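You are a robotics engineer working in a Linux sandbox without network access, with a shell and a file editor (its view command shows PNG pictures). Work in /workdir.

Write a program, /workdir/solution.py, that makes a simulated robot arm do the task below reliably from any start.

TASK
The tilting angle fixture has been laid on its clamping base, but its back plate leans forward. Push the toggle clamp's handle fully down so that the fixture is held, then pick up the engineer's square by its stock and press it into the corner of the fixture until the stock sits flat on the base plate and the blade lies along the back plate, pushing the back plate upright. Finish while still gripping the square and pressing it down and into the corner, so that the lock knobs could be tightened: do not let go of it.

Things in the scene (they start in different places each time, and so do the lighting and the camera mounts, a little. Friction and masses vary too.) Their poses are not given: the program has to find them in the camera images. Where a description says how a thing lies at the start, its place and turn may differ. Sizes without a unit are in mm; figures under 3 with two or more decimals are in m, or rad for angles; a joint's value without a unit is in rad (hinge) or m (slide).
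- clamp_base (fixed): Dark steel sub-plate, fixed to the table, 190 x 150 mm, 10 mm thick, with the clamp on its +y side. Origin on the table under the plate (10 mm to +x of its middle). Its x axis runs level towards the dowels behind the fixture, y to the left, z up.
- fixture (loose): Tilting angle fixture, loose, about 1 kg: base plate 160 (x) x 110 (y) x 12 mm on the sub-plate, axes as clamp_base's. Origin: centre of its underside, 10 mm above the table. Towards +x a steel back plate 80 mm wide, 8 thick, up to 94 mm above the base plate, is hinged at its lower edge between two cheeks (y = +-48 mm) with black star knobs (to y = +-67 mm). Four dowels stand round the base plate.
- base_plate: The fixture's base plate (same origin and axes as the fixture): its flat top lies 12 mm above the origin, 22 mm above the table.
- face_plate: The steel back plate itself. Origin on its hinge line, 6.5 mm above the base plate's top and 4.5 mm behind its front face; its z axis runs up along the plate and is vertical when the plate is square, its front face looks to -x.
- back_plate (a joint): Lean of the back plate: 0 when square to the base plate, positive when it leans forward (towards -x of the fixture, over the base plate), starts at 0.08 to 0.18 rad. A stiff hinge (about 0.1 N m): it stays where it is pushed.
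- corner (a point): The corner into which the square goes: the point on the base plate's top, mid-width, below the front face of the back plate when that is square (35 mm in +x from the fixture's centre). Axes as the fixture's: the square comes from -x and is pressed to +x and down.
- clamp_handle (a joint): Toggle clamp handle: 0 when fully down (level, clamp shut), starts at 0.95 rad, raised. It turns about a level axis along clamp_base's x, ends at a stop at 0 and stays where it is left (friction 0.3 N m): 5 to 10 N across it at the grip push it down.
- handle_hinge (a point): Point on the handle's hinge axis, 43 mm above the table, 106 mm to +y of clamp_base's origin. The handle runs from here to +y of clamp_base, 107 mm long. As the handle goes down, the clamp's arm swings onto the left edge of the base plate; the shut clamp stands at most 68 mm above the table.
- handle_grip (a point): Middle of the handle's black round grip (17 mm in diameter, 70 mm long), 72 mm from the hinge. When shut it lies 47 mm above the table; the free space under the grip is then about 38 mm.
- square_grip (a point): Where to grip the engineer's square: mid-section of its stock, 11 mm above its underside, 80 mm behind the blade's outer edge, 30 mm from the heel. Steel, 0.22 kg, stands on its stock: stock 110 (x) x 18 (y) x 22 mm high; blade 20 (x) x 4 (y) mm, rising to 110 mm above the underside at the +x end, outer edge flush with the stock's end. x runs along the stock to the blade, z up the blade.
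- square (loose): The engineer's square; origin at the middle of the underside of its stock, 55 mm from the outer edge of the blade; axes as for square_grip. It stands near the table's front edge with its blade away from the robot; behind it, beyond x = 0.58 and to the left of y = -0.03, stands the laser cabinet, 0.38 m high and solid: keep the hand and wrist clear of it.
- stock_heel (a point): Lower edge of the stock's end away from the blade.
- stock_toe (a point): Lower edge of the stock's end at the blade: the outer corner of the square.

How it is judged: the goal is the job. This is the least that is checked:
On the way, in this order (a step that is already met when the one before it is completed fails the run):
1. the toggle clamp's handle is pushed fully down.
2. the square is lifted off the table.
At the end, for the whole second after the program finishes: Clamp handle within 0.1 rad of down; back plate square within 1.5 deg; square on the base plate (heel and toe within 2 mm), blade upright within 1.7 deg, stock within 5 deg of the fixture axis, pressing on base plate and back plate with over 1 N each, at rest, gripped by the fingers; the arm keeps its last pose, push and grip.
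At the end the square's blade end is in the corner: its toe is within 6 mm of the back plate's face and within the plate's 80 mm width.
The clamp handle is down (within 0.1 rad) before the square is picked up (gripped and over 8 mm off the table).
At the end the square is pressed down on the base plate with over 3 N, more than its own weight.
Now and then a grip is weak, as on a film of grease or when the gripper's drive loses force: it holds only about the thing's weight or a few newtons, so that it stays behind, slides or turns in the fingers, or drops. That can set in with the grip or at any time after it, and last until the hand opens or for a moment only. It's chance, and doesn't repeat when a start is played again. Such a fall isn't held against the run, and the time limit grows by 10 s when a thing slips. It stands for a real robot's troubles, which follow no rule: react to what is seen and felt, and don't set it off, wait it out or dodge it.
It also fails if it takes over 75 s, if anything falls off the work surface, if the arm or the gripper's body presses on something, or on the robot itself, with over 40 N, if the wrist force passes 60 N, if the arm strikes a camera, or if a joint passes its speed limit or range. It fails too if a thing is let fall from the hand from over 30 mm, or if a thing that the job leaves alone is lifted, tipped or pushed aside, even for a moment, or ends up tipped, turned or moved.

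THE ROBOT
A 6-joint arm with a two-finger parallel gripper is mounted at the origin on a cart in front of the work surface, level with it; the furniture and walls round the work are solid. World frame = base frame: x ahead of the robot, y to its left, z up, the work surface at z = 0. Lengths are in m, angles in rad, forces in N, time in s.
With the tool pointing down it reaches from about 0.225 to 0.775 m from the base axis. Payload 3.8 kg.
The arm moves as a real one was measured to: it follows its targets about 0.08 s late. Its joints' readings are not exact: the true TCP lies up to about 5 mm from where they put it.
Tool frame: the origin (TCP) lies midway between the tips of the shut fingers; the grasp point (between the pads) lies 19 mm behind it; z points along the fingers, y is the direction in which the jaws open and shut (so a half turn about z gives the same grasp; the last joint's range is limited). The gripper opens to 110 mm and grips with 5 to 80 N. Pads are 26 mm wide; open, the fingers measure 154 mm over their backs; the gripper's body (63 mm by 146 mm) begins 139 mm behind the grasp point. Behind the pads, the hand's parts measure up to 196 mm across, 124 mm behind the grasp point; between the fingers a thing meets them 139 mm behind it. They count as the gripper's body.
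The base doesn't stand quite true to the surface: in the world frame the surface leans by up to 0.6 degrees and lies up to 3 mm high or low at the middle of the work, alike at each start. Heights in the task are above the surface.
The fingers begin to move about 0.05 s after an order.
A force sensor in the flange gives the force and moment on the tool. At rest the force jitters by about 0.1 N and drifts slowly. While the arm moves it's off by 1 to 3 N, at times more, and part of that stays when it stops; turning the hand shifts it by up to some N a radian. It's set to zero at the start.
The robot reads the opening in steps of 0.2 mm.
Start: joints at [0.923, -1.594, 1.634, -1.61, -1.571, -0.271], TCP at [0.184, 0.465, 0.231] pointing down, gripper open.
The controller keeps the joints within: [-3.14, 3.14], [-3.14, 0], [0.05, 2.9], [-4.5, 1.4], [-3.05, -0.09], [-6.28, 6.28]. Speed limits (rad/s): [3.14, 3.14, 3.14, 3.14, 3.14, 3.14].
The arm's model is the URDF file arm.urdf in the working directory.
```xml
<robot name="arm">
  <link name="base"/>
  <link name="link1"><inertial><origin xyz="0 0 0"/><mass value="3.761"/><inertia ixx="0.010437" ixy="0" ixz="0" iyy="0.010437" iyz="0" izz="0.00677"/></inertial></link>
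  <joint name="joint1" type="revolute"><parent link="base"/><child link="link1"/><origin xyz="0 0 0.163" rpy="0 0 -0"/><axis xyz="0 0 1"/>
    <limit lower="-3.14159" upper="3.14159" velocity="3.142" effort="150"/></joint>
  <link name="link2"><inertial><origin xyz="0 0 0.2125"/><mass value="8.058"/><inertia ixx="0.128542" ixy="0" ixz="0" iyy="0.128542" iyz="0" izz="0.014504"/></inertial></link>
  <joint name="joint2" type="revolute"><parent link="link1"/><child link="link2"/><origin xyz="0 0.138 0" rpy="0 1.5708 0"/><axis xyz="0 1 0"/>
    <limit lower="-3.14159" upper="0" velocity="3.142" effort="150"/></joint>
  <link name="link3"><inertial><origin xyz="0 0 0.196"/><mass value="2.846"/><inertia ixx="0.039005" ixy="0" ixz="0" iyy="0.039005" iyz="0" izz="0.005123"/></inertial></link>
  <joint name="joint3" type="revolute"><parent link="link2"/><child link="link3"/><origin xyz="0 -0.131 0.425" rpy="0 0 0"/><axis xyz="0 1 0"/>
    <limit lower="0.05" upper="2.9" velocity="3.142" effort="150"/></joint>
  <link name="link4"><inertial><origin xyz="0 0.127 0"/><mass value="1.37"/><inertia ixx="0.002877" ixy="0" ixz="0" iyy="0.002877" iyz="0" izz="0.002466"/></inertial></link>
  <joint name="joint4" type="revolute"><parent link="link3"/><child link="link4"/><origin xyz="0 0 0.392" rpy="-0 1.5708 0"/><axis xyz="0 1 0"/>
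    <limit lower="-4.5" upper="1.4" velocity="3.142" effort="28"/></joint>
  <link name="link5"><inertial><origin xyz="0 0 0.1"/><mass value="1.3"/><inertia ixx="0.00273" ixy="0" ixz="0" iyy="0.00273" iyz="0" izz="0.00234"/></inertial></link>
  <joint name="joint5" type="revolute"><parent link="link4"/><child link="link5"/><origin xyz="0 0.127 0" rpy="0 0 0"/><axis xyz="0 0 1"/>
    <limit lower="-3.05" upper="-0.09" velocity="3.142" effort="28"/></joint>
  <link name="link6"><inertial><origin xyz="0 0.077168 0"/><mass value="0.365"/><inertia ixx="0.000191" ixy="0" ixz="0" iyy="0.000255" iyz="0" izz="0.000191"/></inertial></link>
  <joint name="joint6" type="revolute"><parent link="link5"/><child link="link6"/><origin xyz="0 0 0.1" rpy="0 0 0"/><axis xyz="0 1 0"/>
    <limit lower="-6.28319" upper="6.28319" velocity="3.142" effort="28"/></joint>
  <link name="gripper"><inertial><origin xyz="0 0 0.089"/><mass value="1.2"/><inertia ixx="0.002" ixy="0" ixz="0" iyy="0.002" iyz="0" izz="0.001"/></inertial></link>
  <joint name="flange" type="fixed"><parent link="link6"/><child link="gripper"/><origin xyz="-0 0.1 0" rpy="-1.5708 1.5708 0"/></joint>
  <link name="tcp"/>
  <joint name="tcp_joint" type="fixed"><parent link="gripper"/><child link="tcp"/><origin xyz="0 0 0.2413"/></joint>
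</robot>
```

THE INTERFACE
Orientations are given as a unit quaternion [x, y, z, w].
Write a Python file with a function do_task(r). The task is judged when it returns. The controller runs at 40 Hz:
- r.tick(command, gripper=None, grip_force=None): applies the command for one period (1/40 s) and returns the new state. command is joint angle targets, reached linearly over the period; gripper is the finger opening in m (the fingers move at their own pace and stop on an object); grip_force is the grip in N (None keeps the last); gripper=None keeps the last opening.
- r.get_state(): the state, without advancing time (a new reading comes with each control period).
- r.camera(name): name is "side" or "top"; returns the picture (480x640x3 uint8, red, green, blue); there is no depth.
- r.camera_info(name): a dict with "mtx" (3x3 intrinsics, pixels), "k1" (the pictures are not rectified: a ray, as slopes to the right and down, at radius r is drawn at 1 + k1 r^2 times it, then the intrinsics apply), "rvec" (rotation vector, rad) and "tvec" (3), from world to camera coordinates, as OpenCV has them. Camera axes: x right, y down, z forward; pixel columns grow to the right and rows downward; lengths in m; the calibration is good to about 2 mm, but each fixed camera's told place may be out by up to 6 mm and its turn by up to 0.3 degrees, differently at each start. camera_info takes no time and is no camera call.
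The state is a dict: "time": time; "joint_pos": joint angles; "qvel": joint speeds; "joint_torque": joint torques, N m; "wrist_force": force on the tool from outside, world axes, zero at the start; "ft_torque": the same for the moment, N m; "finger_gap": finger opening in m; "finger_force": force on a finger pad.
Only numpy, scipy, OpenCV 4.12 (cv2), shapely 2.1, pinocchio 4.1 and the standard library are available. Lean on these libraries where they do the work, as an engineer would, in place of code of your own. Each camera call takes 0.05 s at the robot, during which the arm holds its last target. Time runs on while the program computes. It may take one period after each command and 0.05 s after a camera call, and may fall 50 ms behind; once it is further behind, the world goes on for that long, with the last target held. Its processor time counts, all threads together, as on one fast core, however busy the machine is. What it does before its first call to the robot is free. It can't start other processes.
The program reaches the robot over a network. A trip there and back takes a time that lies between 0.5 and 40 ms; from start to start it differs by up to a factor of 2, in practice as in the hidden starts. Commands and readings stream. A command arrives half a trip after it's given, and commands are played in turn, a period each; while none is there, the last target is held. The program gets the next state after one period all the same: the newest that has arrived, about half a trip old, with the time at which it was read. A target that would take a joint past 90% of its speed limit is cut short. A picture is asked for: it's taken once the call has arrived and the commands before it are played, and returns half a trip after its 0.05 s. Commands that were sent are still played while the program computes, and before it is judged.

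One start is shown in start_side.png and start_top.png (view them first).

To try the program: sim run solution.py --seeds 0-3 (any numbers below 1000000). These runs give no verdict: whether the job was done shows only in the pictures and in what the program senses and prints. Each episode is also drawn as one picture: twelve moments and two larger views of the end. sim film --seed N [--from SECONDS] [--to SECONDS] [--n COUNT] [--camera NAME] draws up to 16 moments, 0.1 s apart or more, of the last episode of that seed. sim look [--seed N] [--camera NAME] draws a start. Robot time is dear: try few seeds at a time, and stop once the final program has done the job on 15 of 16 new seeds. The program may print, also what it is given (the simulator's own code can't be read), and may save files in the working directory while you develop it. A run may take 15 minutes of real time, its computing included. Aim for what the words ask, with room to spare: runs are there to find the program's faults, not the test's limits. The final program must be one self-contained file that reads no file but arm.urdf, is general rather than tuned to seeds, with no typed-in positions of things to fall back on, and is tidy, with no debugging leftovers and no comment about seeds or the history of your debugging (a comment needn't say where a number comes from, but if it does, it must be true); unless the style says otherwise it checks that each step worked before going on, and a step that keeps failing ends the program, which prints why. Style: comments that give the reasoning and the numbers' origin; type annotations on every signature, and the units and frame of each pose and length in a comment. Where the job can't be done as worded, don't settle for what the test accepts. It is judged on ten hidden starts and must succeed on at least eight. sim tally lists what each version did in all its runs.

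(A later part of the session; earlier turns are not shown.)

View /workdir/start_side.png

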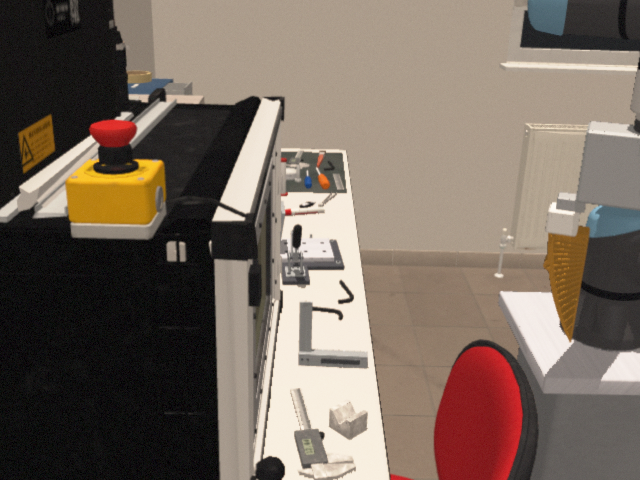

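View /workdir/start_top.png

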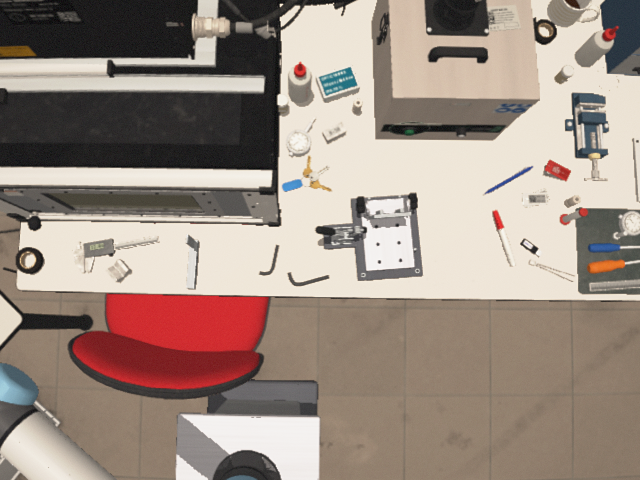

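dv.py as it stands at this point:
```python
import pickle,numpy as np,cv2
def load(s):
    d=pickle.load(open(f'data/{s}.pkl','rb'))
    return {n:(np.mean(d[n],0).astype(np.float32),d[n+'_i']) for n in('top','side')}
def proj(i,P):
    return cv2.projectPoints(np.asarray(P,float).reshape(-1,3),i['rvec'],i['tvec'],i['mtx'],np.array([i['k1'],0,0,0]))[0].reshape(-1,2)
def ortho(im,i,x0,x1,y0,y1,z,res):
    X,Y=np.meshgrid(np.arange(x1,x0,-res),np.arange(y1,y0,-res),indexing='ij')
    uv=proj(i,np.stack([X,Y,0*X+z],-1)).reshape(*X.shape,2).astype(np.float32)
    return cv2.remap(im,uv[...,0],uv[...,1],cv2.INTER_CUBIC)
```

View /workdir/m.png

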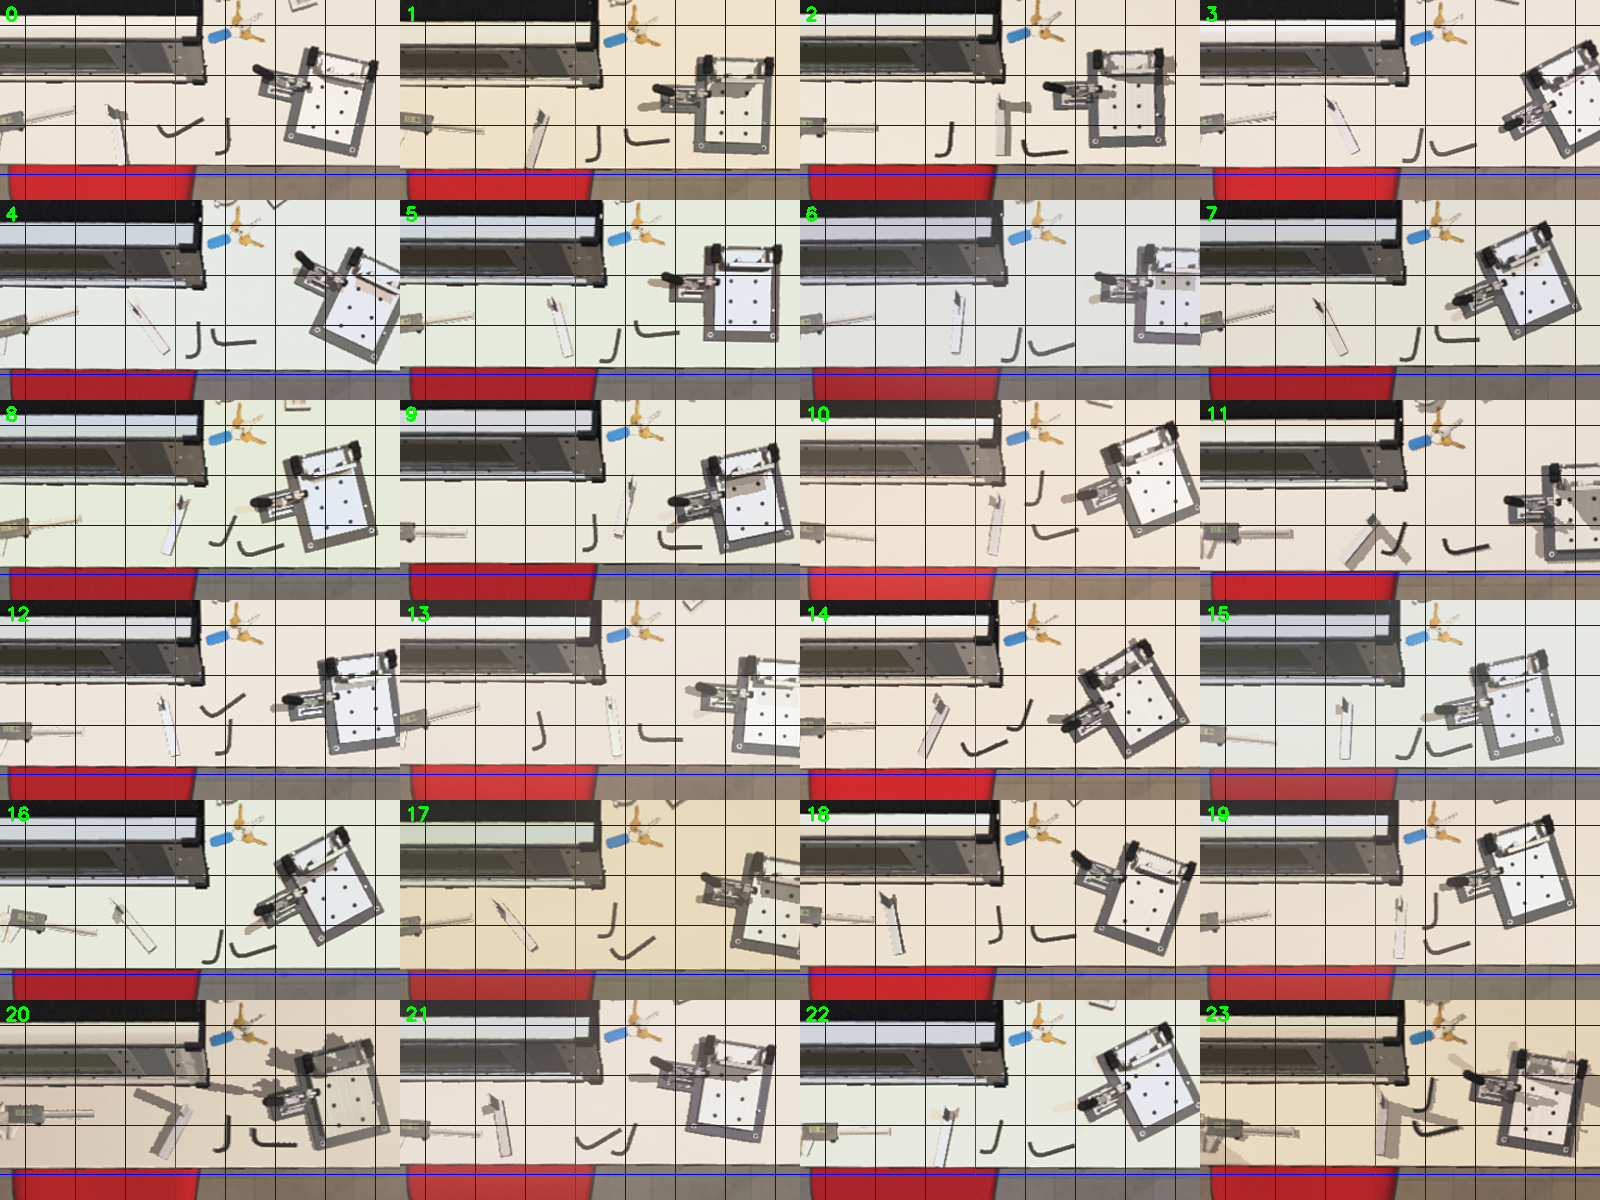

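```bash
cd /workdir; cat > vis.py <<'E'
import numpy as np, cv2
from dataclasses import dataclass
from scipy.optimize import minimize
Array=np.ndarray

class View:
    def __init__(self, picture, info):
        self.picture = picture.astype(np.float32)
        self.log = np.log(cv2.GaussianBlur(self.picture,(0,0),0.5) + 20.0)
        self.rot = cv2.Rodrigues(np.asarray(info["rvec"], float))[0]
        self.shift = np.asarray(info["tvec"], float).ravel()
        self.mtx, self.k1 = np.asarray(info["mtx"]), info["k1"]
        self.eye = -self.rot.T @ self.shift
    def project(self, p):
        c = p @ self.rot.T + self.shift
        s = c[..., :2] / c[..., 2:]
        s = s * (1 + self.k1 * (s * s).sum(-1, keepdims=True))
        return s * self.mtx[0, 0] + self.mtx[:2, 2]
    def sample(self, px):
        flat = px.reshape(-1, px.shape[-2], 2).astype(np.float32)
        out=[cv2.remap(self.log, flat[i:i+30000], None, cv2.INTER_LINEAR, borderMode=cv2.BORDER_REPLICATE) for i in range(0,len(flat),30000)]
        return np.concatenate(out).reshape(*px.shape[:-1], 3)

def place(poses, pts):
    poses=np.atleast_2d(poses)
    c,s=np.cos(poses[:,2:3]),np.sin(poses[:,2:3])
    x,y,z=pts.T
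    return np.stack([poses[:,:1]+c*x-s*y, poses[:,1:2]+s*x+c*y, z+0*c],-1)

def coarse_fixture(view):
    res=0.003
    xs,ys=np.arange(0.30,0.80,res),np.arange(-0.65,0.10,res)
    X,Y=np.meshgrid(xs,ys,indexing='ij')
    plan=view.sample(view.project(np.stack([X,Y,0*X+0.015],-1))).mean(-1)
    g=np.arange(-55,56)*res
    U,V=np.meshgrid(g,g,indexing='ij')
    best=(-1,None)
    for yaw in np.radians(np.arange(-60,61,3)):
        u,v=np.cos(yaw)*U+np.sin(yaw)*V,-np.sin(yaw)*U+np.cos(yaw)*V
        box=lambda x0,x1,y0,y1:(u>x0)&(u<x1)&(v>y0)&(v<y1)
        dark=(box(-.105,.085,-.075,.075)|box(-.025,.025,0,.145))&~box(-.08,.08,-.055,.055)
        light=(box(-.12,.1,-.09,.09)|box(-.04,.04,0,.16))&~dark
        t=(light/light.sum()-dark/dark.sum()).astype(np.float32)
        sc=cv2.filter2D(plan,-1,t)
        i,j=np.unravel_index(sc.argmax(),sc.shape)
        if sc[i,j]>best[0]: best=(sc[i,j],np.array([xs[i],ys[j],yaw]))
    return best
E
python - <<'E'
from dv import *; from vis import *; import time
ims=[];acc=0
for s in range(24):
    v=View(*load(s)['top']); t=time.time(); sc,p=coarse_fixture(v); print(s,round(sc,2),p.round(3),round(time.time()-t,2))
    X,Y=np.meshgrid(np.arange(.12,-.13,-.0005),np.arange(.22,-.1,-.0005),indexing='ij')
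    px=v.project(place(p,np.stack([X,Y,0*X+.016],-1).reshape(-1,3))).reshape(*X.shape,2).astype(np.float32)
    o=cv2.remap(v.picture,px,None,cv2.INTER_CUBIC); acc=acc+o/24; ims.append(cv2.resize(o,None,fx=.5,fy=.5))
cv2.imwrite('m.png',np.vstack([np.hstack(ims[i:i+4]) for i in range(0,24,4)])[...,::-1]);cv2.imwrite('m2.png',acc[...,::-1])
E
```

View /workdir/m.png

View /workdir/m2.png

```text
0 0.54 [ 0.552 -0.311 -0.209] 0.1
1 0.57 [ 0.756 -0.101  0.   ] 0.1
2 0.59 [ 0.765 -0.107  0.   ] 0.1
3 0.57 [ 0.762 -0.113  0.   ] 0.1
4 0.59 [ 0.756 -0.107  0.   ] 0.1
5 0.58 [ 0.762 -0.11   0.   ] 0.1
6 0.41 [ 0.564 -0.395 -0.052] 0.09
7 0.56 [ 0.594 -0.302  0.419] 0.1
8 0.57 [ 0.762 -0.11   0.   ] 0.1
9 0.61 [ 0.756 -0.107  0.   ] 0.1
10 0.44 [ 0.597 -0.35   0.367] 0.1
11 0.57 [ 0.753 -0.11   0.   ] 0.1
12 0.61 [ 0.762 -0.104  0.   ] 0.1
13 0.4 [ 0.543 -0.395 -0.105] 0.1
14 0.59 [ 0.762 -0.101  0.   ] 0.1
15 0.39 [ 0.762 -0.104  0.   ] 0.1
16 0.61 [ 0.759 -0.113  0.   ] 0.1
17 0.46 [ 0.543 -0.401 -0.209] 0.11
18 0.58 [ 0.765 -0.104  0.   ] 0.11
19 0.52 [ 0.609 -0.299  0.314] 0.1
20 0.52 [ 0.762 -0.116  0.   ] 0.1
21 0.47 [ 0.576 -0.311 -0.157] 0.1
22 0.6 [ 0.762 -0.11   0.   ] 0.1
23 0.58 [ 0.549 -0.332 -0.157] 0.1
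[ WARN:0@3.756] global loadsave.cpp:1063 imwrite_ Unsupported depth image for selected encoder is fallbacked to CV_8U.
```

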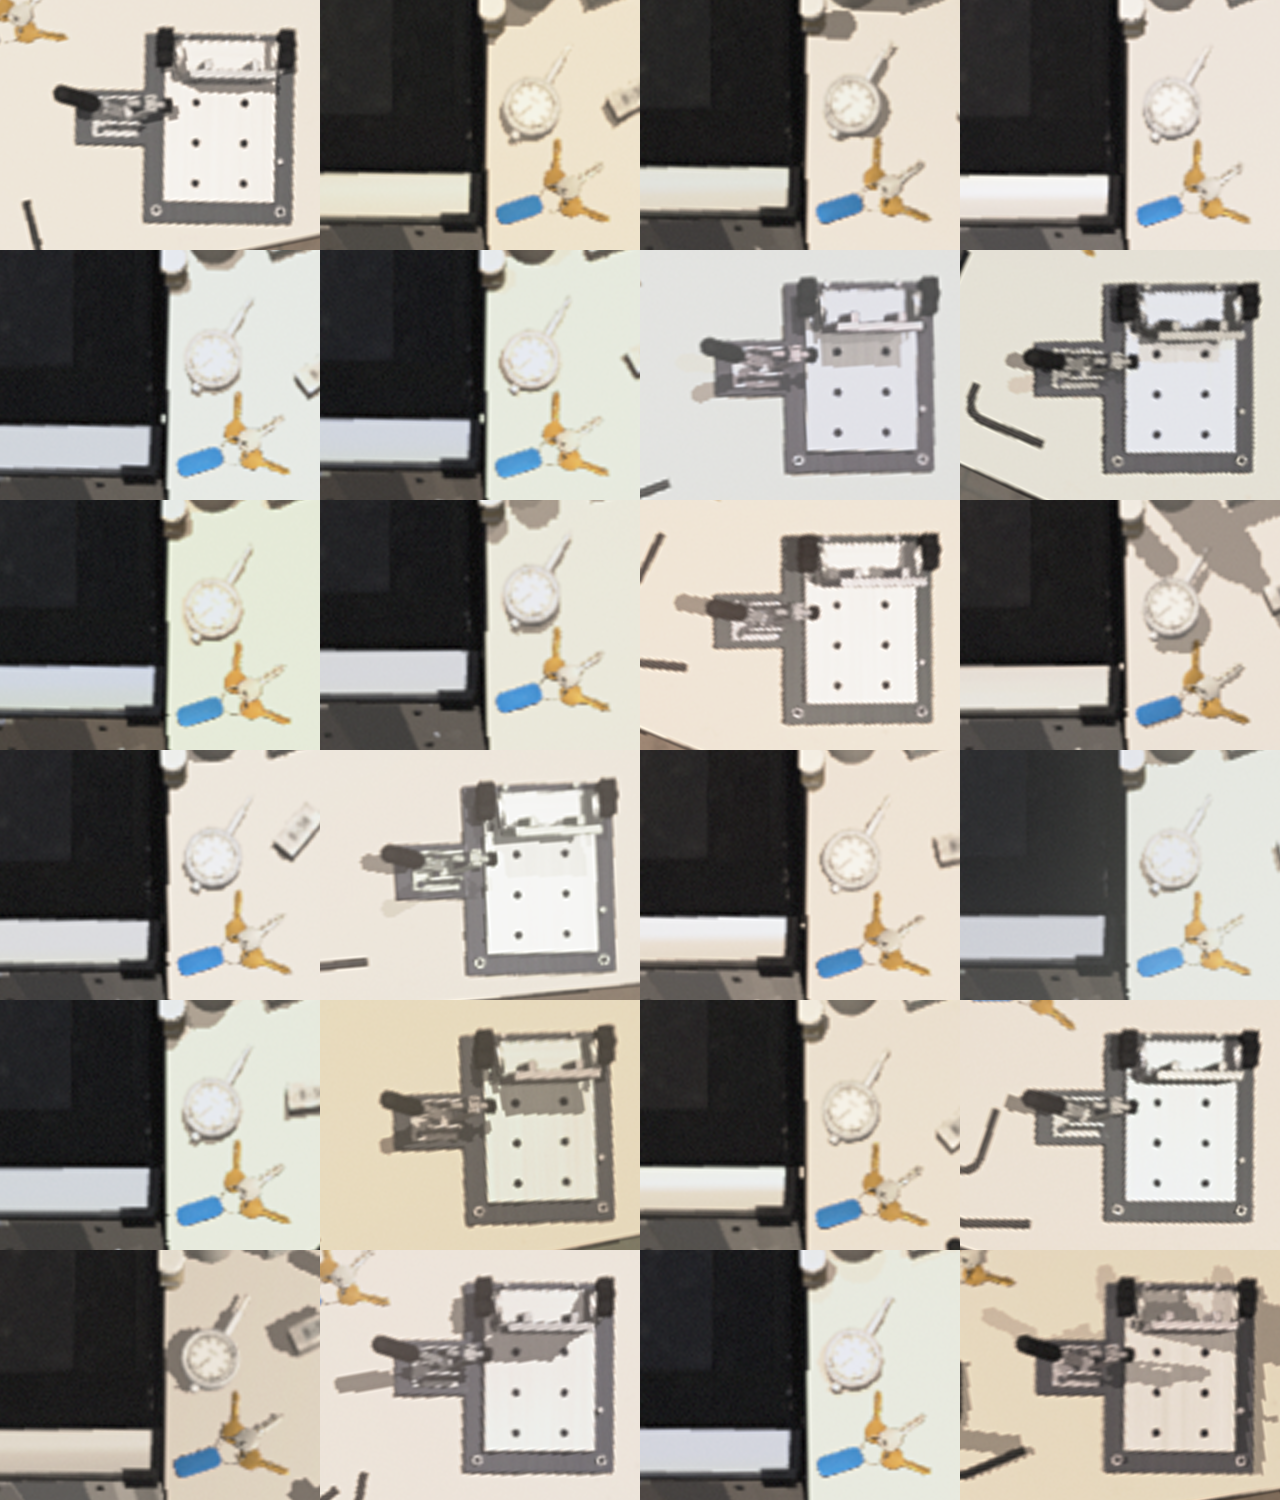

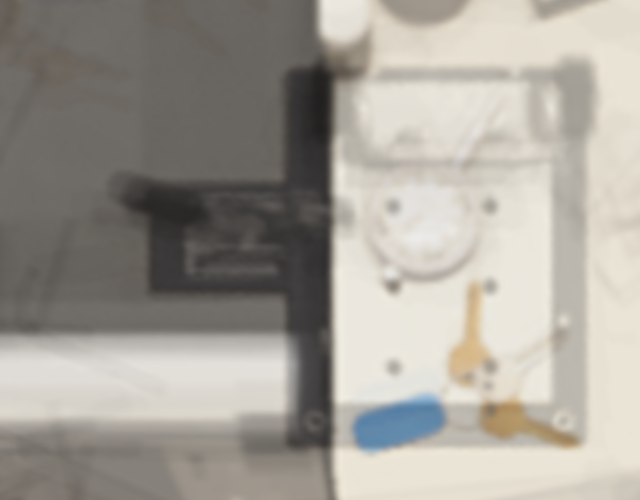

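```bash
cd /workdir; python - <<'E'
s=open('vis.py').read()
s=s[:s.index('def coarse_fixture')]+'''
def coarse_fixture(view):
    res=0.003
    xs,ys=np.arange(0.25,0.90,res),np.arange(-0.70,0.20,res)
    X,Y=np.meshgrid(xs,ys,indexing='ij')
    plan=np.exp(view.sample(view.project(np.stack([X,Y,0*X+0.015],-1))).mean(-1))
    g=np.arange(-55,56)*res
    U,V=np.meshgrid(g,g,indexing='ij')
    best=(-1,None)
    for yaw in np.radians(np.arange(-60,61,3)):
        u,v=np.cos(yaw)*U+np.sin(yaw)*V,-np.sin(yaw)*U+np.cos(yaw)*V
        box=lambda x0,x1,y0,y1:(u>x0)&(u<x1)&(v>y0)&(v<y1)
        dark=(box(-.105,.085,-.075,.075)|box(-.027,.027,0,.145))&~box(-.08,.08,-.055,.055)
        mask=(box(-.12,.1,-.09,.09)|box(-.04,.04,0,.16))&~box(.015,.08,-.055,.055)
        sc=cv2.matchTemplate(plan,(~dark).astype(np.float32),cv2.TM_CCOEFF_NORMED,mask=mask.astype(np.float32))
        sc=np.nan_to_num(sc,posinf=0)
        i,j=np.unravel_index(sc.argmax(),sc.shape)
        if sc[i,j]>best[0]: best=(sc[i,j],np.array([xs[i+55],ys[j+55],yaw]))
    return best

def border(a,b,z,n=20,d=0.002):
    a,b=np.array(a),np.array(b); t=(b-a)/np.linalg.norm(b-a); left=np.array([-t[1],t[0]])
    p=np.linspace(a,b,n)
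    return np.stack([np.c_[p+d*left,np.full(n,z)],np.c_[p-d*left,np.full(n,z)]])
def ring(c,z,r0,r1,n=8):
    a=np.arange(n)*2*np.pi/n; u=np.c_[np.cos(a),np.sin(a),0*a]; c=np.array([*c,z])
    return np.stack([c+r0*u,c+r1*u])
SUB=np.concatenate([border((-.105,-.07),(-.105,.07),.005),border((-.1,.075),(-.035,.075),.01),border((.03,-.075),(-.1,-.075),.01),
  border((-.027,.08),(-.027,.14),.005,10),border((.027,.14),(.027,.08),.01,10),border((.035,.075),(.08,.075),.01,10),border((.085,.045),(.085,-.045),.01)],1)
BASE=np.concatenate([border((-.08,.05),(-.08,-.05),.022),border((-.02,.055),(-.075,.055),.022),border((-.075,-.055),(.01,-.055),.022)]+
  [ring((x,y),.022,.007,.001) for x in(-.062,-.022,.018) for y in(-.024,.024)],1)
def pair_score(view,pairs,poses):
    v=view.sample(view.project(place(poses,pairs.reshape(-1,3)))).mean(-1).reshape(-1,2,pairs.shape[1])
    return (v[:,0]-v[:,1]).mean(-1)
def climb(score,pose,step,rounds=5):
    g=np.stack(np.meshgrid(*[np.arange(-2,3)]*3),-1).reshape(-1,3)
    step=np.array(step,float)
    for _ in range(rounds):
        c=pose+g*step; s=score(c); pose=c[s.argmax()]; step=step*0.55
    return s.max(),pose

def box_edges(lo,hi):
    out=[]
    for k in range(3):
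        i,j=(k+1)%3,(k+2)%3
        for si in(0,1):
            for sj in(0,1):
                a=np.zeros(3);a[i]=(lo,hi)[si][i];a[j]=(lo,hi)[sj][j];b=a.copy();a[k]=lo[k];b[k]=hi[k]
                out.append([a,b,np.eye(3)[i]*(2*si-1),np.eye(3)[j]*(2*sj-1)])
    return np.array(out)
st=box_edges((-.055,-.009,0),(.055,.009,.022)); bl=box_edges((.035,-.002,.022),(.055,.002,.110))
bl=bl[bl[:,1,2]>.03]
SQ=np.concatenate([st,bl]); SQ=SQ[np.linalg.norm(SQ[:,1]-SQ[:,0],axis=1)>.01]
def square_score(view,poses,n=8,d=0.9,edges=SQ,sat=0.15):
    poses=np.atleast_2d(poses)
    A,B=place(poses,edges[:,0]),place(poses,edges[:,1])
    turn=poses*[0,0,1]
    to=view.eye-A
    vis=((place(turn,edges[:,2])*to).sum(-1)>0)|((place(turn,edges[:,3])*to).sum(-1)>0)
    a,b=view.project(A).astype(np.float32),view.project(B).astype(np.float32)
    t=b-a; L=np.linalg.norm(t,axis=-1)+1e-6
    nr=(t[...,::-1]*np.float32([-1,1])/L[...,None]*d)[:,:,None]
    p=a[:,:,None]+t[:,:,None]*((np.arange(n,dtype=np.float32)+.5)/n)[:,None]
    sh=p.shape
    df=(view.sample((p+nr).reshape(len(p),-1,2))-view.sample((p-nr).reshape(len(p),-1,2))).reshape(*sh[:3],3)
    c=np.linalg.norm(np.tanh(df/sat).mean(2),axis=-1)/3**.5
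    w=vis*L
    return (c*w).sum(1)/w.sum(1)
'''
open('vis.py','w').write(s)
E
cat > t1.py <<'E'
from dv import *; from vis import *; import time
ims=[];acc=0;ims2=[]
for s in range(24):
    D=load(s);v=View(*D['top']);sd=View(*D['side']); t=time.time(); sc,p=coarse_fixture(v)
    s1,p1=climb(lambda c:pair_score(v,SUB,c),p,(.002,.002,.02)); s2,p2=climb(lambda c:pair_score(v,BASE,c),p,(.002,.002,.02))
    print(s,round(sc,2),p1.round(3),round(s1,2),round(s2,2),((p2-p1)*1000).round(1),round(time.time()-t,2),end=' | ')
    X,Y=np.meshgrid(np.arange(.12,-.13,-.0005),np.arange(.22,-.1,-.0005),indexing='ij')
    px=v.project(place(p2,np.stack([X,Y,0*X+.022],-1).reshape(-1,3))).reshape(*X.shape,2).astype(np.float32)
    acc=acc+cv2.remap(v.picture,px,None,cv2.INTER_CUBIC)/24
    t=time.time()
    G=np.stack(np.meshgrid(np.arange(.44,.56,.003),np.arange(-.2,.3,.006),np.radians(np.arange(-48,49,6))),-1).reshape(-1,3)
    S=np.concatenate([square_score(sd,G[i:i+4000],4,1.5) for i in range(0,len(G),4000)])
    res=[]
    for k in range(6):
        g=G[S.argmax()]; S[(np.abs(G-g)<(.012,.03,.3)).all(1)]=0
        a,pa=climb(lambda c:square_score(sd,c),g,(.0015,.003,.04))
        H=pa+np.stack(np.meshgrid(np.arange(-.018,.019,.003),np.arange(-.036,.037,.002),np.arange(-.1,.11,.04)),-1).reshape(-1,3)
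        b,pb=climb(lambda c:square_score(v,c),H[square_score(v,H,4).argmax()],(.0015,.001,.02))
        res.append((a+b,a,b,pa,pb))
    res.sort(key=lambda r:-r[0]); _,a,b,pa,pb=res[0]
    print(round(a,2),round(b,2),pb.round(3),((pa-pb)*1000).round(0),[round(r[0],2) for r in res[:3]],round(time.time()-t,2))
    for w,q in((sd,pa),(v,pb)):
        c=w.project(np.array([q[0],q[1],.04])).astype(int); K=4
        o=cv2.resize(w.picture[c[1]-48:c[1]+48,c[0]-48:c[0]+48],None,fx=K,fy=K,interpolation=cv2.INTER_CUBIC).clip(0,255).astype(np.uint8)
        for e in SQ:
            for u in (w.project(place(q,e[:2]))[0]-c+48+.5)*K: cv2.circle(o,tuple(u.astype(int)),1,(255,0,0),-1)
        ims.append(o if w is sd else o[:,96:288])
cv2.imwrite('m.png',np.vstack([np.hstack(ims[i:i+6]) for i in range(0,24,6)])[...,::-1]);cv2.imwrite('m3.png',np.vstack([np.hstack(ims[i:i+6]) for i in range(24,48,6)])[...,::-1]);cv2.imwrite('m2.png',acc[...,::-1].clip(0,255).astype(np.uint8))
E
python t1.py
```

View /workdir/m.png

View /workdir/m2.png

```text
0 0.83 [ 0.554 -0.311 -0.222] 0.5 0.71 [-4.1  1.2 -4.2] 0.31 | 0.76 0.7 [0.473 0.108 0.202] [ -3.  18. -30.] [np.float32(1.47), np.float32(1.01), np.float32(1.01)] 0.75
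1 0.8 [ 0.548 -0.313 -0.029] 0.49 0.71 [-4.1 -1.7 -3.9] 0.3 | 0.74 0.8 [ 0.468  0.076 -0.305] [  3.  -7. -30.] [np.float32(1.54), np.float32(1.49), np.float32(0.98)] 0.66
2 0.79 [ 0.561 -0.299  0.03 ] 0.53 0.72 [-4.3  0.5 -8. ] 0.3 | 0.62 0.76 [ 0.507 -0.236 -0.039] [ 10.  24. -19.] [np.float32(1.38), np.float32(0.98), np.float32(0.94)] 0.66
3 0.79 [ 0.559 -0.392  0.482] 0.51 0.64 [-4. -4. -4.] 0.3 | 0.87 0.66 [0.496 0.061 0.472] [ -1.   1. -13.] [np.float32(1.53), np.float32(1.42), np.float32(1.29)] 0.74
4 0.79 [ 0.547 -0.377 -0.442] 0.49 0.71 [-3.8  1.3  1.4] 0.29 | 0.86 0.62 [0.489 0.046 0.643] [  8.   8. -12.] [np.float32(1.48), np.float32(1.26), np.float32(1.2)] 0.66
5 0.8 [ 0.571 -0.331 -0.015] 0.53 0.67 [-4.6 -0.8 -2.2] 0.3 | 0.87 0.64 [0.488 0.027 0.244] [  4.   1. -18.] [np.float32(1.51), np.float32(1.44), np.float32(1.38)] 0.67
6 0.83 [ 0.567 -0.394 -0.043] 0.4 0.55 [-4.5 -1.1 -3.7] 0.3 | 0.87 0.65 [ 0.497  0.034 -0.097] [  1.   5. -14.] [np.float32(1.52), np.float32(1.36), np.float32(1.26)] 0.67
7 0.83 [ 0.595 -0.3    0.423] 0.54 0.7 [-4.3 -3.1 -4.6] 0.31 | 0.88 0.67 [0.49  0.083 0.464] [  1.   5. -14.] [np.float32(1.54), np.float32(1.45), np.float32(1.0)] 0.68
8 0.79 [ 0.564 -0.306  0.243] 0.52 0.67 [-4.7 -1.9 -5.8] 0.3 | 0.63 0.68 [ 0.491 -0.001 -0.311] [ -0. -12.  37.] [np.float32(1.31), np.float32(0.93), np.float32(0.88)] 0.68
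9 0.82 [ 0.56  -0.34   0.211] 0.51 0.74 [-3.8 -1.5  1.1] 0.3 | 0.68 0.66 [ 0.526 -0.1   -0.259] [ 4. 23. 31.] [np.float32(1.35), np.float32(1.29), np.float32(1.0)] 0.67
10 0.79 [ 0.597 -0.347  0.376] 0.42 0.6 [-3.9 -3.7  0.5] 0.3 | 0.62 0.5 [ 0.494 -0.045 -0.146] [ 0. 14. 69.] [np.float32(1.12), np.float32(1.07), np.float32(0.94)] 0.7
11 0.72 [ 0.535 -0.408  0.037] 0.42 0.74 [-4.7 -0.6 -3.3] 0.32 | 0.4 0.71 [ 0.468  0.032 -0.684] [ 19.  -8. -16.] [np.float32(1.11), np.float32(0.88), np.float32(0.81)] 0.68
12 0.77 [ 0.553 -0.367  0.136] 0.47 0.64 [-4.5 -2.3 -2.7] 0.28 | 0.79 0.54 [0.49  0.012 0.223] [ 5. -5. -5.] [np.float32(1.33), np.float32(1.33), np.float32(1.15)] 0.63
13 0.78 [ 0.545 -0.394 -0.081] 0.38 0.55 [-4.9 -0.4  1.3] 0.28 | 0.82 0.44 [ 0.475 -0.083  0.175] [12. -0. 12.] [np.float32(1.25), np.float32(1.24), np.float32(1.01)] 0.64
14 0.79 [ 0.558 -0.31   0.53 ] 0.56 0.73 [-4.3 -3.8 -6.2] 0.28 | 0.81 0.81 [ 0.487  0.082 -0.443] [ 6. -2. 52.] [np.float32(1.62), np.float32(1.51), np.float32(1.34)] 0.68
15 0.8 [ 0.547 -0.28   0.22 ] 0.38 0.48 [-3.8 -2.3 -0.5] 0.28 | 0.68 0.7 [ 0.484  0.056 -0.053] [  1.  24. -59.] [np.float32(1.38), np.float32(1.33), np.float32(1.16)] 0.65
16 0.8 [ 0.583 -0.3    0.489] 0.53 0.69 [-3.1 -3.7 -4. ] 0.28 | 0.86 0.67 [0.493 0.075 0.69 ] [ 6.  4. -3.] [np.float32(1.53), np.float32(1.41), np.float32(1.3)] 0.68
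17 0.81 [ 0.546 -0.399 -0.177] 0.47 0.61 [-4.5 -0.3 -1.1] 0.28 | 0.86 0.66 [0.493 0.117 0.687] [  5. -13.  -9.] [np.float32(1.52), np.float32(1.34), np.float32(1.23)] 0.63
18 0.81 [ 0.56  -0.341 -0.345] 0.49 0.73 [-3.9  1.4  0.8] 0.31 | 0.87 0.79 [0.493 0.159 0.192] [  2.   4. -17.] [np.float32(1.65), np.float32(1.41), np.float32(1.41)] 0.65
19 0.82 [ 0.612 -0.298  0.308] 0.49 0.68 [-4.6 -2.  -1.7] 0.32 | 0.59 0.51 [ 0.477 -0.053 -0.069] [15. -4.  5.] [np.float32(1.1), np.float32(1.09), np.float32(1.08)] 0.71
20 0.66 [ 0.569 -0.329  0.247] 0.34 0.56 [-4.8 -3.  -3.7] 0.32 | 0.58 0.74 [ 0.488  0.017 -0.484] [  4.   3. -35.] [np.float32(1.32), np.float32(1.25), np.float32(1.09)] 0.72
21 0.84 [ 0.579 -0.31  -0.16 ] 0.42 0.61 [-3.9  0.1  3.9] 0.31 | 0.89 0.81 [0.491 0.143 0.16 ] [ -9.   1. -18.] [np.float32(1.7), np.float32(1.48), np.float32(1.44)] 0.7
22 0.79 [ 0.593 -0.344  0.467] 0.46 0.67 [-4.  -3.1 -0.7] 0.3 | 0.78 0.76 [ 0.47   0.06  -0.202] [0. 1. 4.] [np.float32(1.54), np.float32(1.39), np.float32(1.3)] 0.68
23 0.8 [ 0.552 -0.332 -0.165] 0.5 0.77 [-4.6  0.9 -3.8] 0.3 | 0.53 0.46 [ 0.549 -0.074  0.135] [-5. 35. 14.] [np.float32(0.98), np.float32(0.97), np.float32(0.97)] 0.68
```

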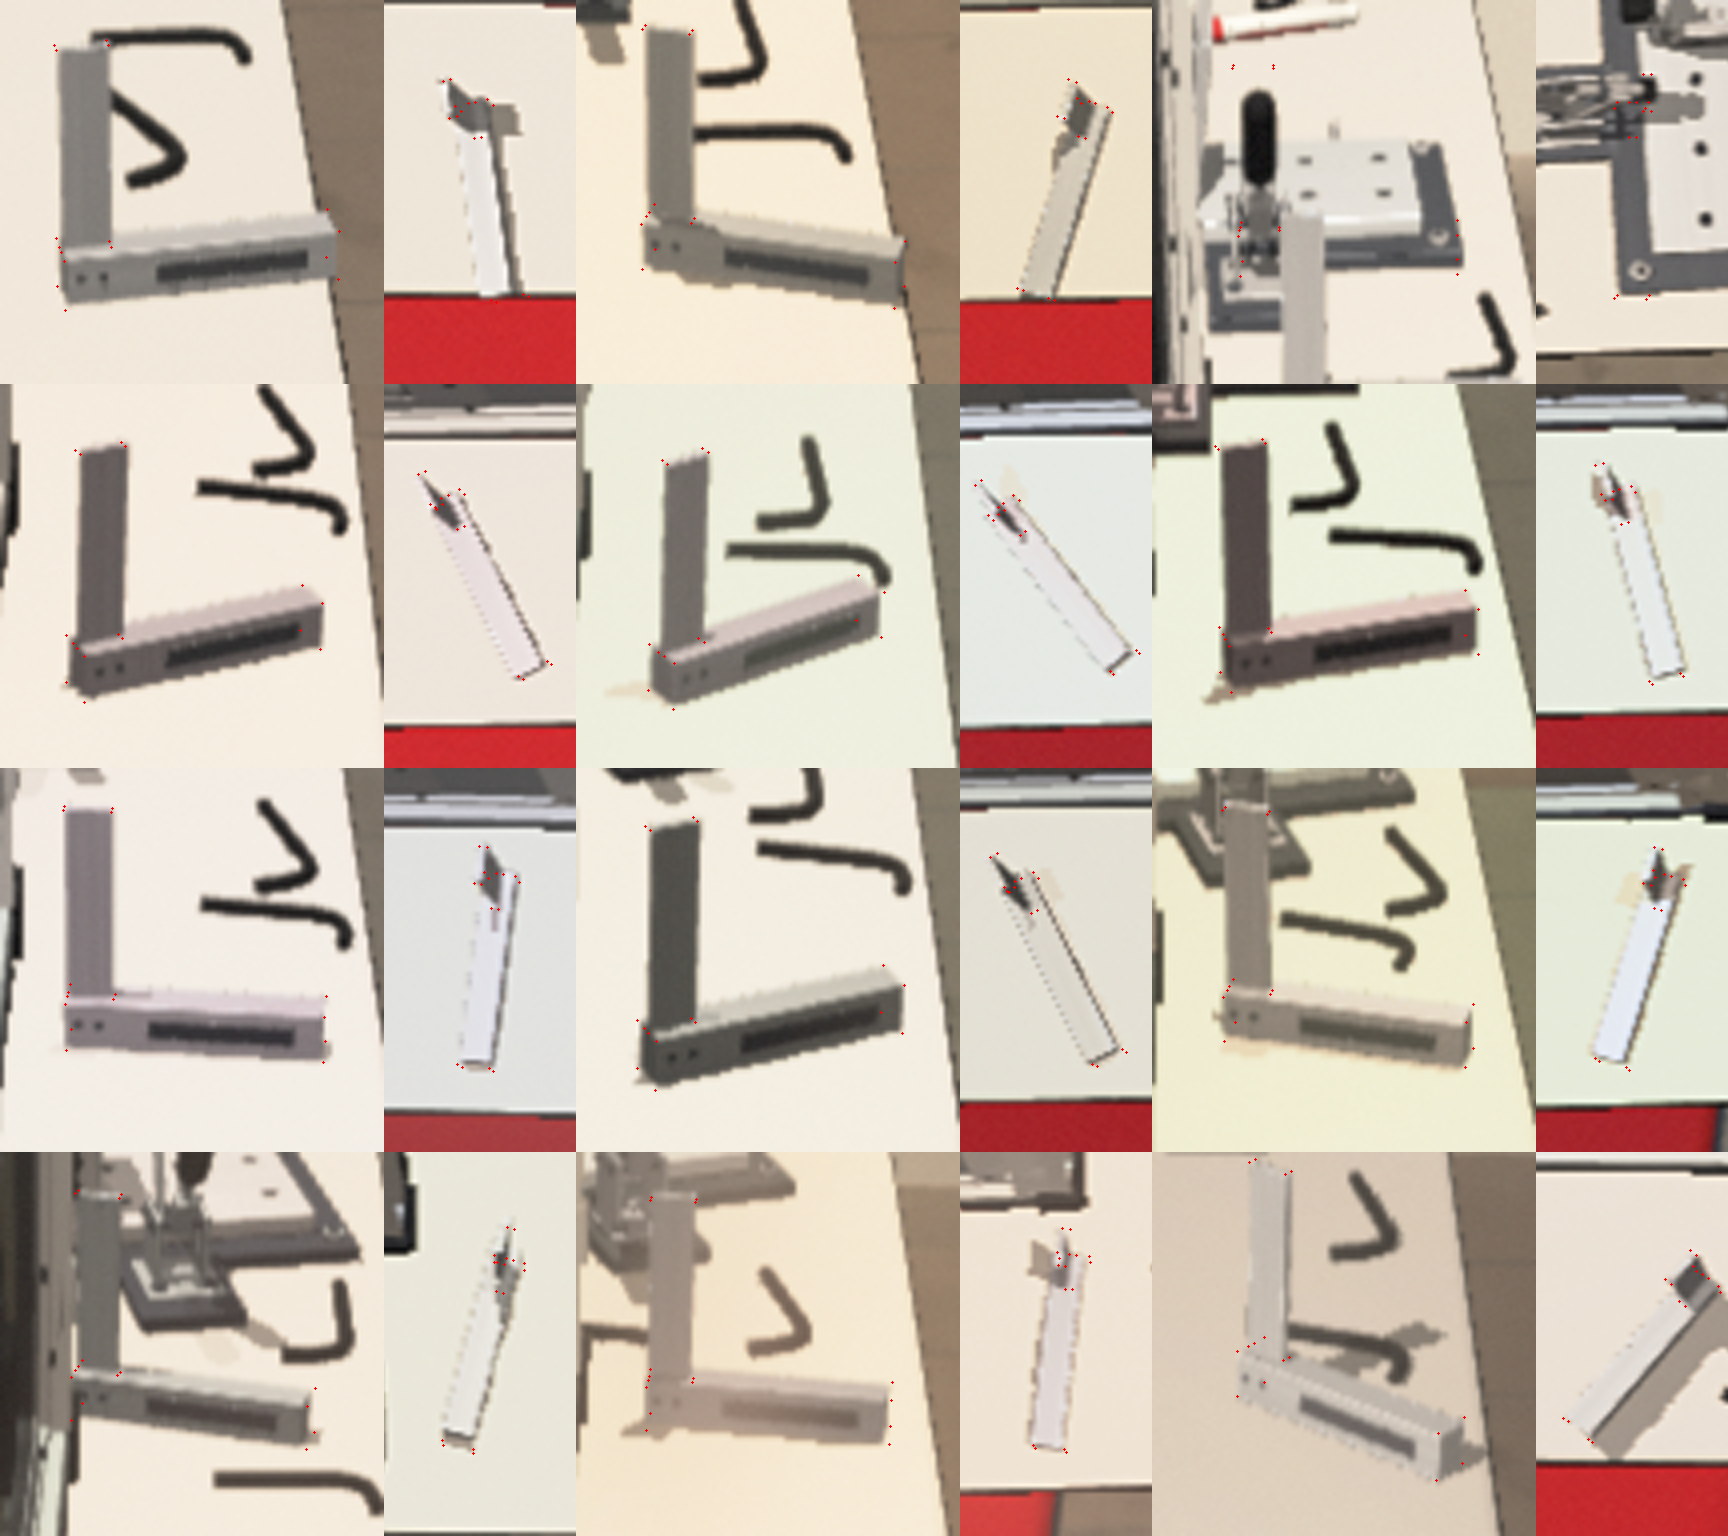

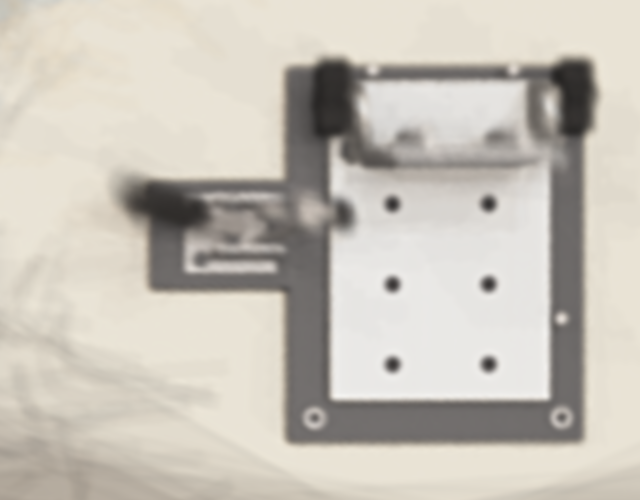

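```bash
cd /workdir; cat > t2.py <<'E'
from dv import *; from vis import *
P={3:[0.495,0.062,0.459],5:[.492,.028,.226],6:[.498,.039,-.111],7:[.491,.088,.45],18:[.495,.163,.175],21:[.482,.144,.142],22:[.47,.061,-.198],14:[.493,.08,-.39]}
o=[]
for s,p in P.items():
    v=View(*load(s)['side']); _,p=climb(lambda c:square_score(v,c,16,.6,sat=1),np.array(p),(.001,.003,.02))
    Z,X=np.meshgrid(np.arange(.04,-.01,-.0002),np.arange(.07,-.07,-.0002),indexing='ij')
    px=v.project(place(p,np.stack([X,0*X+.009,Z],-1).reshape(-1,3))).reshape(*X.shape,2).astype(np.float32)
    im=cv2.remap(v.picture,px,None,cv2.INTER_CUBIC).clip(0,255).astype(np.uint8); cv2.rectangle(im,(75,90),(625,200),(255,0,0),1); o.append(im);print(p)
cv2.imwrite('m.png',np.vstack([np.hstack(o[i:i+2]) for i in range(0,8,2)])[...,::-1])
E
python t2.py
```

View /workdir/m.png

```text
[0.49390849 0.06015087 0.459     ]
[0.49083362 0.02750088 0.25751487]
[ 0.49754151  0.039      -0.10916987]
[0.49086388 0.08657461 0.46544737]
[0.494      0.16198298 0.1873275 ]
[0.48207487 0.144      0.173     ]
[ 0.46967763  0.06149913 -0.195395  ]
[ 0.49456038  0.07950087 -0.46503775]
```

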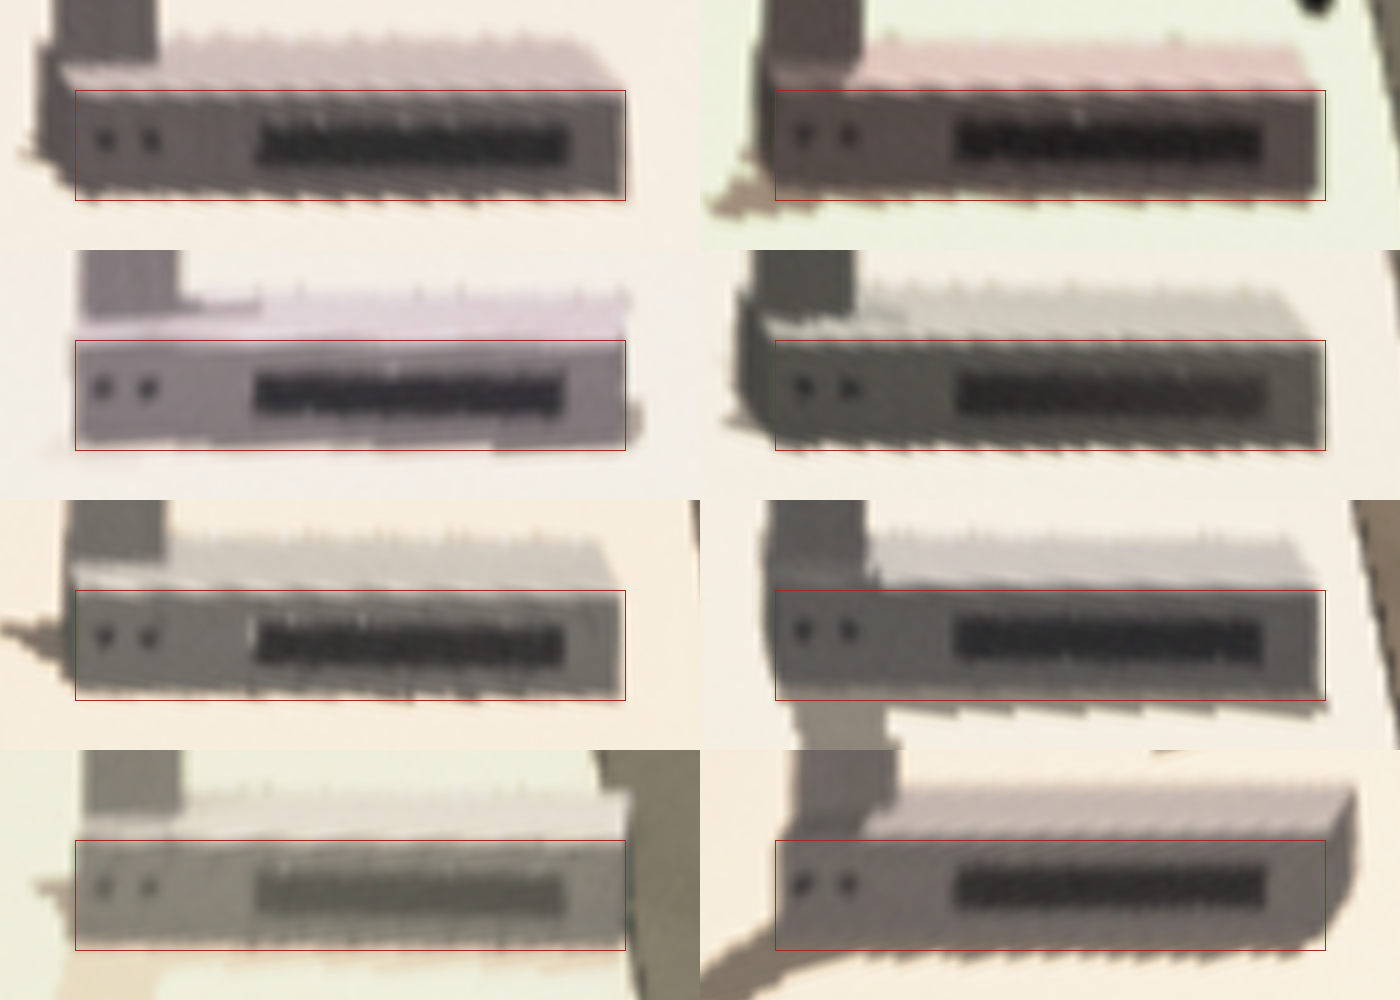

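```bash
cd /workdir; cat > mot.py <<'E'
import numpy as np, pinocchio as pin, pickle
M=pin.buildModelFromUrdf('arm.urdf');Dt=M.createData();F=M.getFrameId('tcp')
def fk(q):
    pin.framesForwardKinematics(M,Dt,q); return Dt.oMf[F].copy()
def ik(q,p,R):
    q=q.copy()
    for _ in range(20):
        T=fk(q); e=np.r_[p-T.translation,pin.log3(R@T.rotation.T)]
        if abs(e).max()<1e-7:break
        q+=np.linalg.solve(pin.computeFrameJacobian(M,Dt,q,F,pin.LOCAL_WORLD_ALIGNED),e)
    return q
def down(y): return pin.rpy.rpyToMatrix(np.pi,0,y)
def do_task(r):
    q=r.get_state()['joint_pos']; T=fk(q); print(T); p=T.translation.copy(); y=np.arctan2(T.rotation[1,0],T.rotation[0,0]); print(y)
    out=[]
    def mv(p1,y1,t,g):
        nonlocal q,p,y
        p1=np.array(p1)
        for s in np.linspace(0,1,int(t*40)):
            s=s**3*(10-15*s+6*s*s); q=ik(q,p+s*(p1-p),down(y+s*(y1-y))); st=r.tick(q,g)
        p,y=p1,y1
        for _ in range(12): st=r.tick(q,g)
        print(st['time'],st['finger_gap'],st['wrist_force'].round(2),st['ft_torque'].round(3),(fk(st['joint_pos']).translation-p).round(4),q.round(2))
        out.append((r.camera('side'),r.camera('top'),p,y))
    y0=np.round(y/np.pi)*np.pi; y1=y0+np.sign(y-y0)*np.pi/2
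    mv((.44,.42,.12),y1,1.5,0.0); mv((.44,.42,.12),y1,.5,0.045); mv((.44,.42,.12),y0,1.2,0.045)
    pickle.dump((out,r.camera_info('side')),open('hand.pkl','wb'))
E
sim run mot.py --seeds 3; python - <<'E'
from dv import *
out,i=pickle.load(open('hand.pkl','rb')); o=[]
for im,_,p,y in out:
    Z,X=np.meshgrid(np.arange(.30,-.03,-.0004),np.arange(.11,-.11,-.0004),indexing='ij')
    uv=proj(i,p+np.stack([X,0*X,Z],-1)).reshape(*X.shape,2).astype(np.float32)
    a=cv2.remap(im,uv[...,0],uv[...,1],cv2.INTER_CUBIC)
    for k in range(0,825,25): cv2.line(a,(0,k),(10 if k%125 else 25,k),(255,0,0))
    for k in range(0,550,25): cv2.line(a,(k,750),(k,770 if k!=275 else 800),(255,0,0))
    o.append(a)
cv2.imwrite('m.png',np.hstack(o)[...,::-1])
E
```

View /workdir/m.png

```text
seed 3: ran (5.77 s)
  peaks (forces smoothed over 0.04 s; joint_speed as a share of its limit): {'wrist_N': 1.17, 'joint_speed': 0.79}
  printed:
      R =
       -0.367947    -0.929847 -1.22713e-05
       -0.929847     0.367947  3.44974e-06
     1.30747e-06  1.26798e-05           -1
      p = 0.183958 0.464929 0.231099
    
    -1.9475963268043022
    1.8 0.000498 [-1.35 -0.15 -0.64] [ 0.001  0.017 -0.013] [ 0. -0.  0.] [ 0.54 -1.29  1.58 -1.86 -1.57 -1.03]
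    2.725 0.044986 [-1.24 -0.05 -0.7 ] [-0.004  0.009 -0.013] [0. 0. 0.] [ 0.54 -1.29  1.58 -1.86 -1.57 -1.03]
    4.35 0.044986 [-0.7  -1.68 -0.35] [-0.019 -0.002  0.008] [-0.  0. -0.] [ 0.54 -1.29  1.58 -1.86 -1.57  0.54]
seed 3 drawn, picture: /workdir/pics/film_27_3.png
1 run
```

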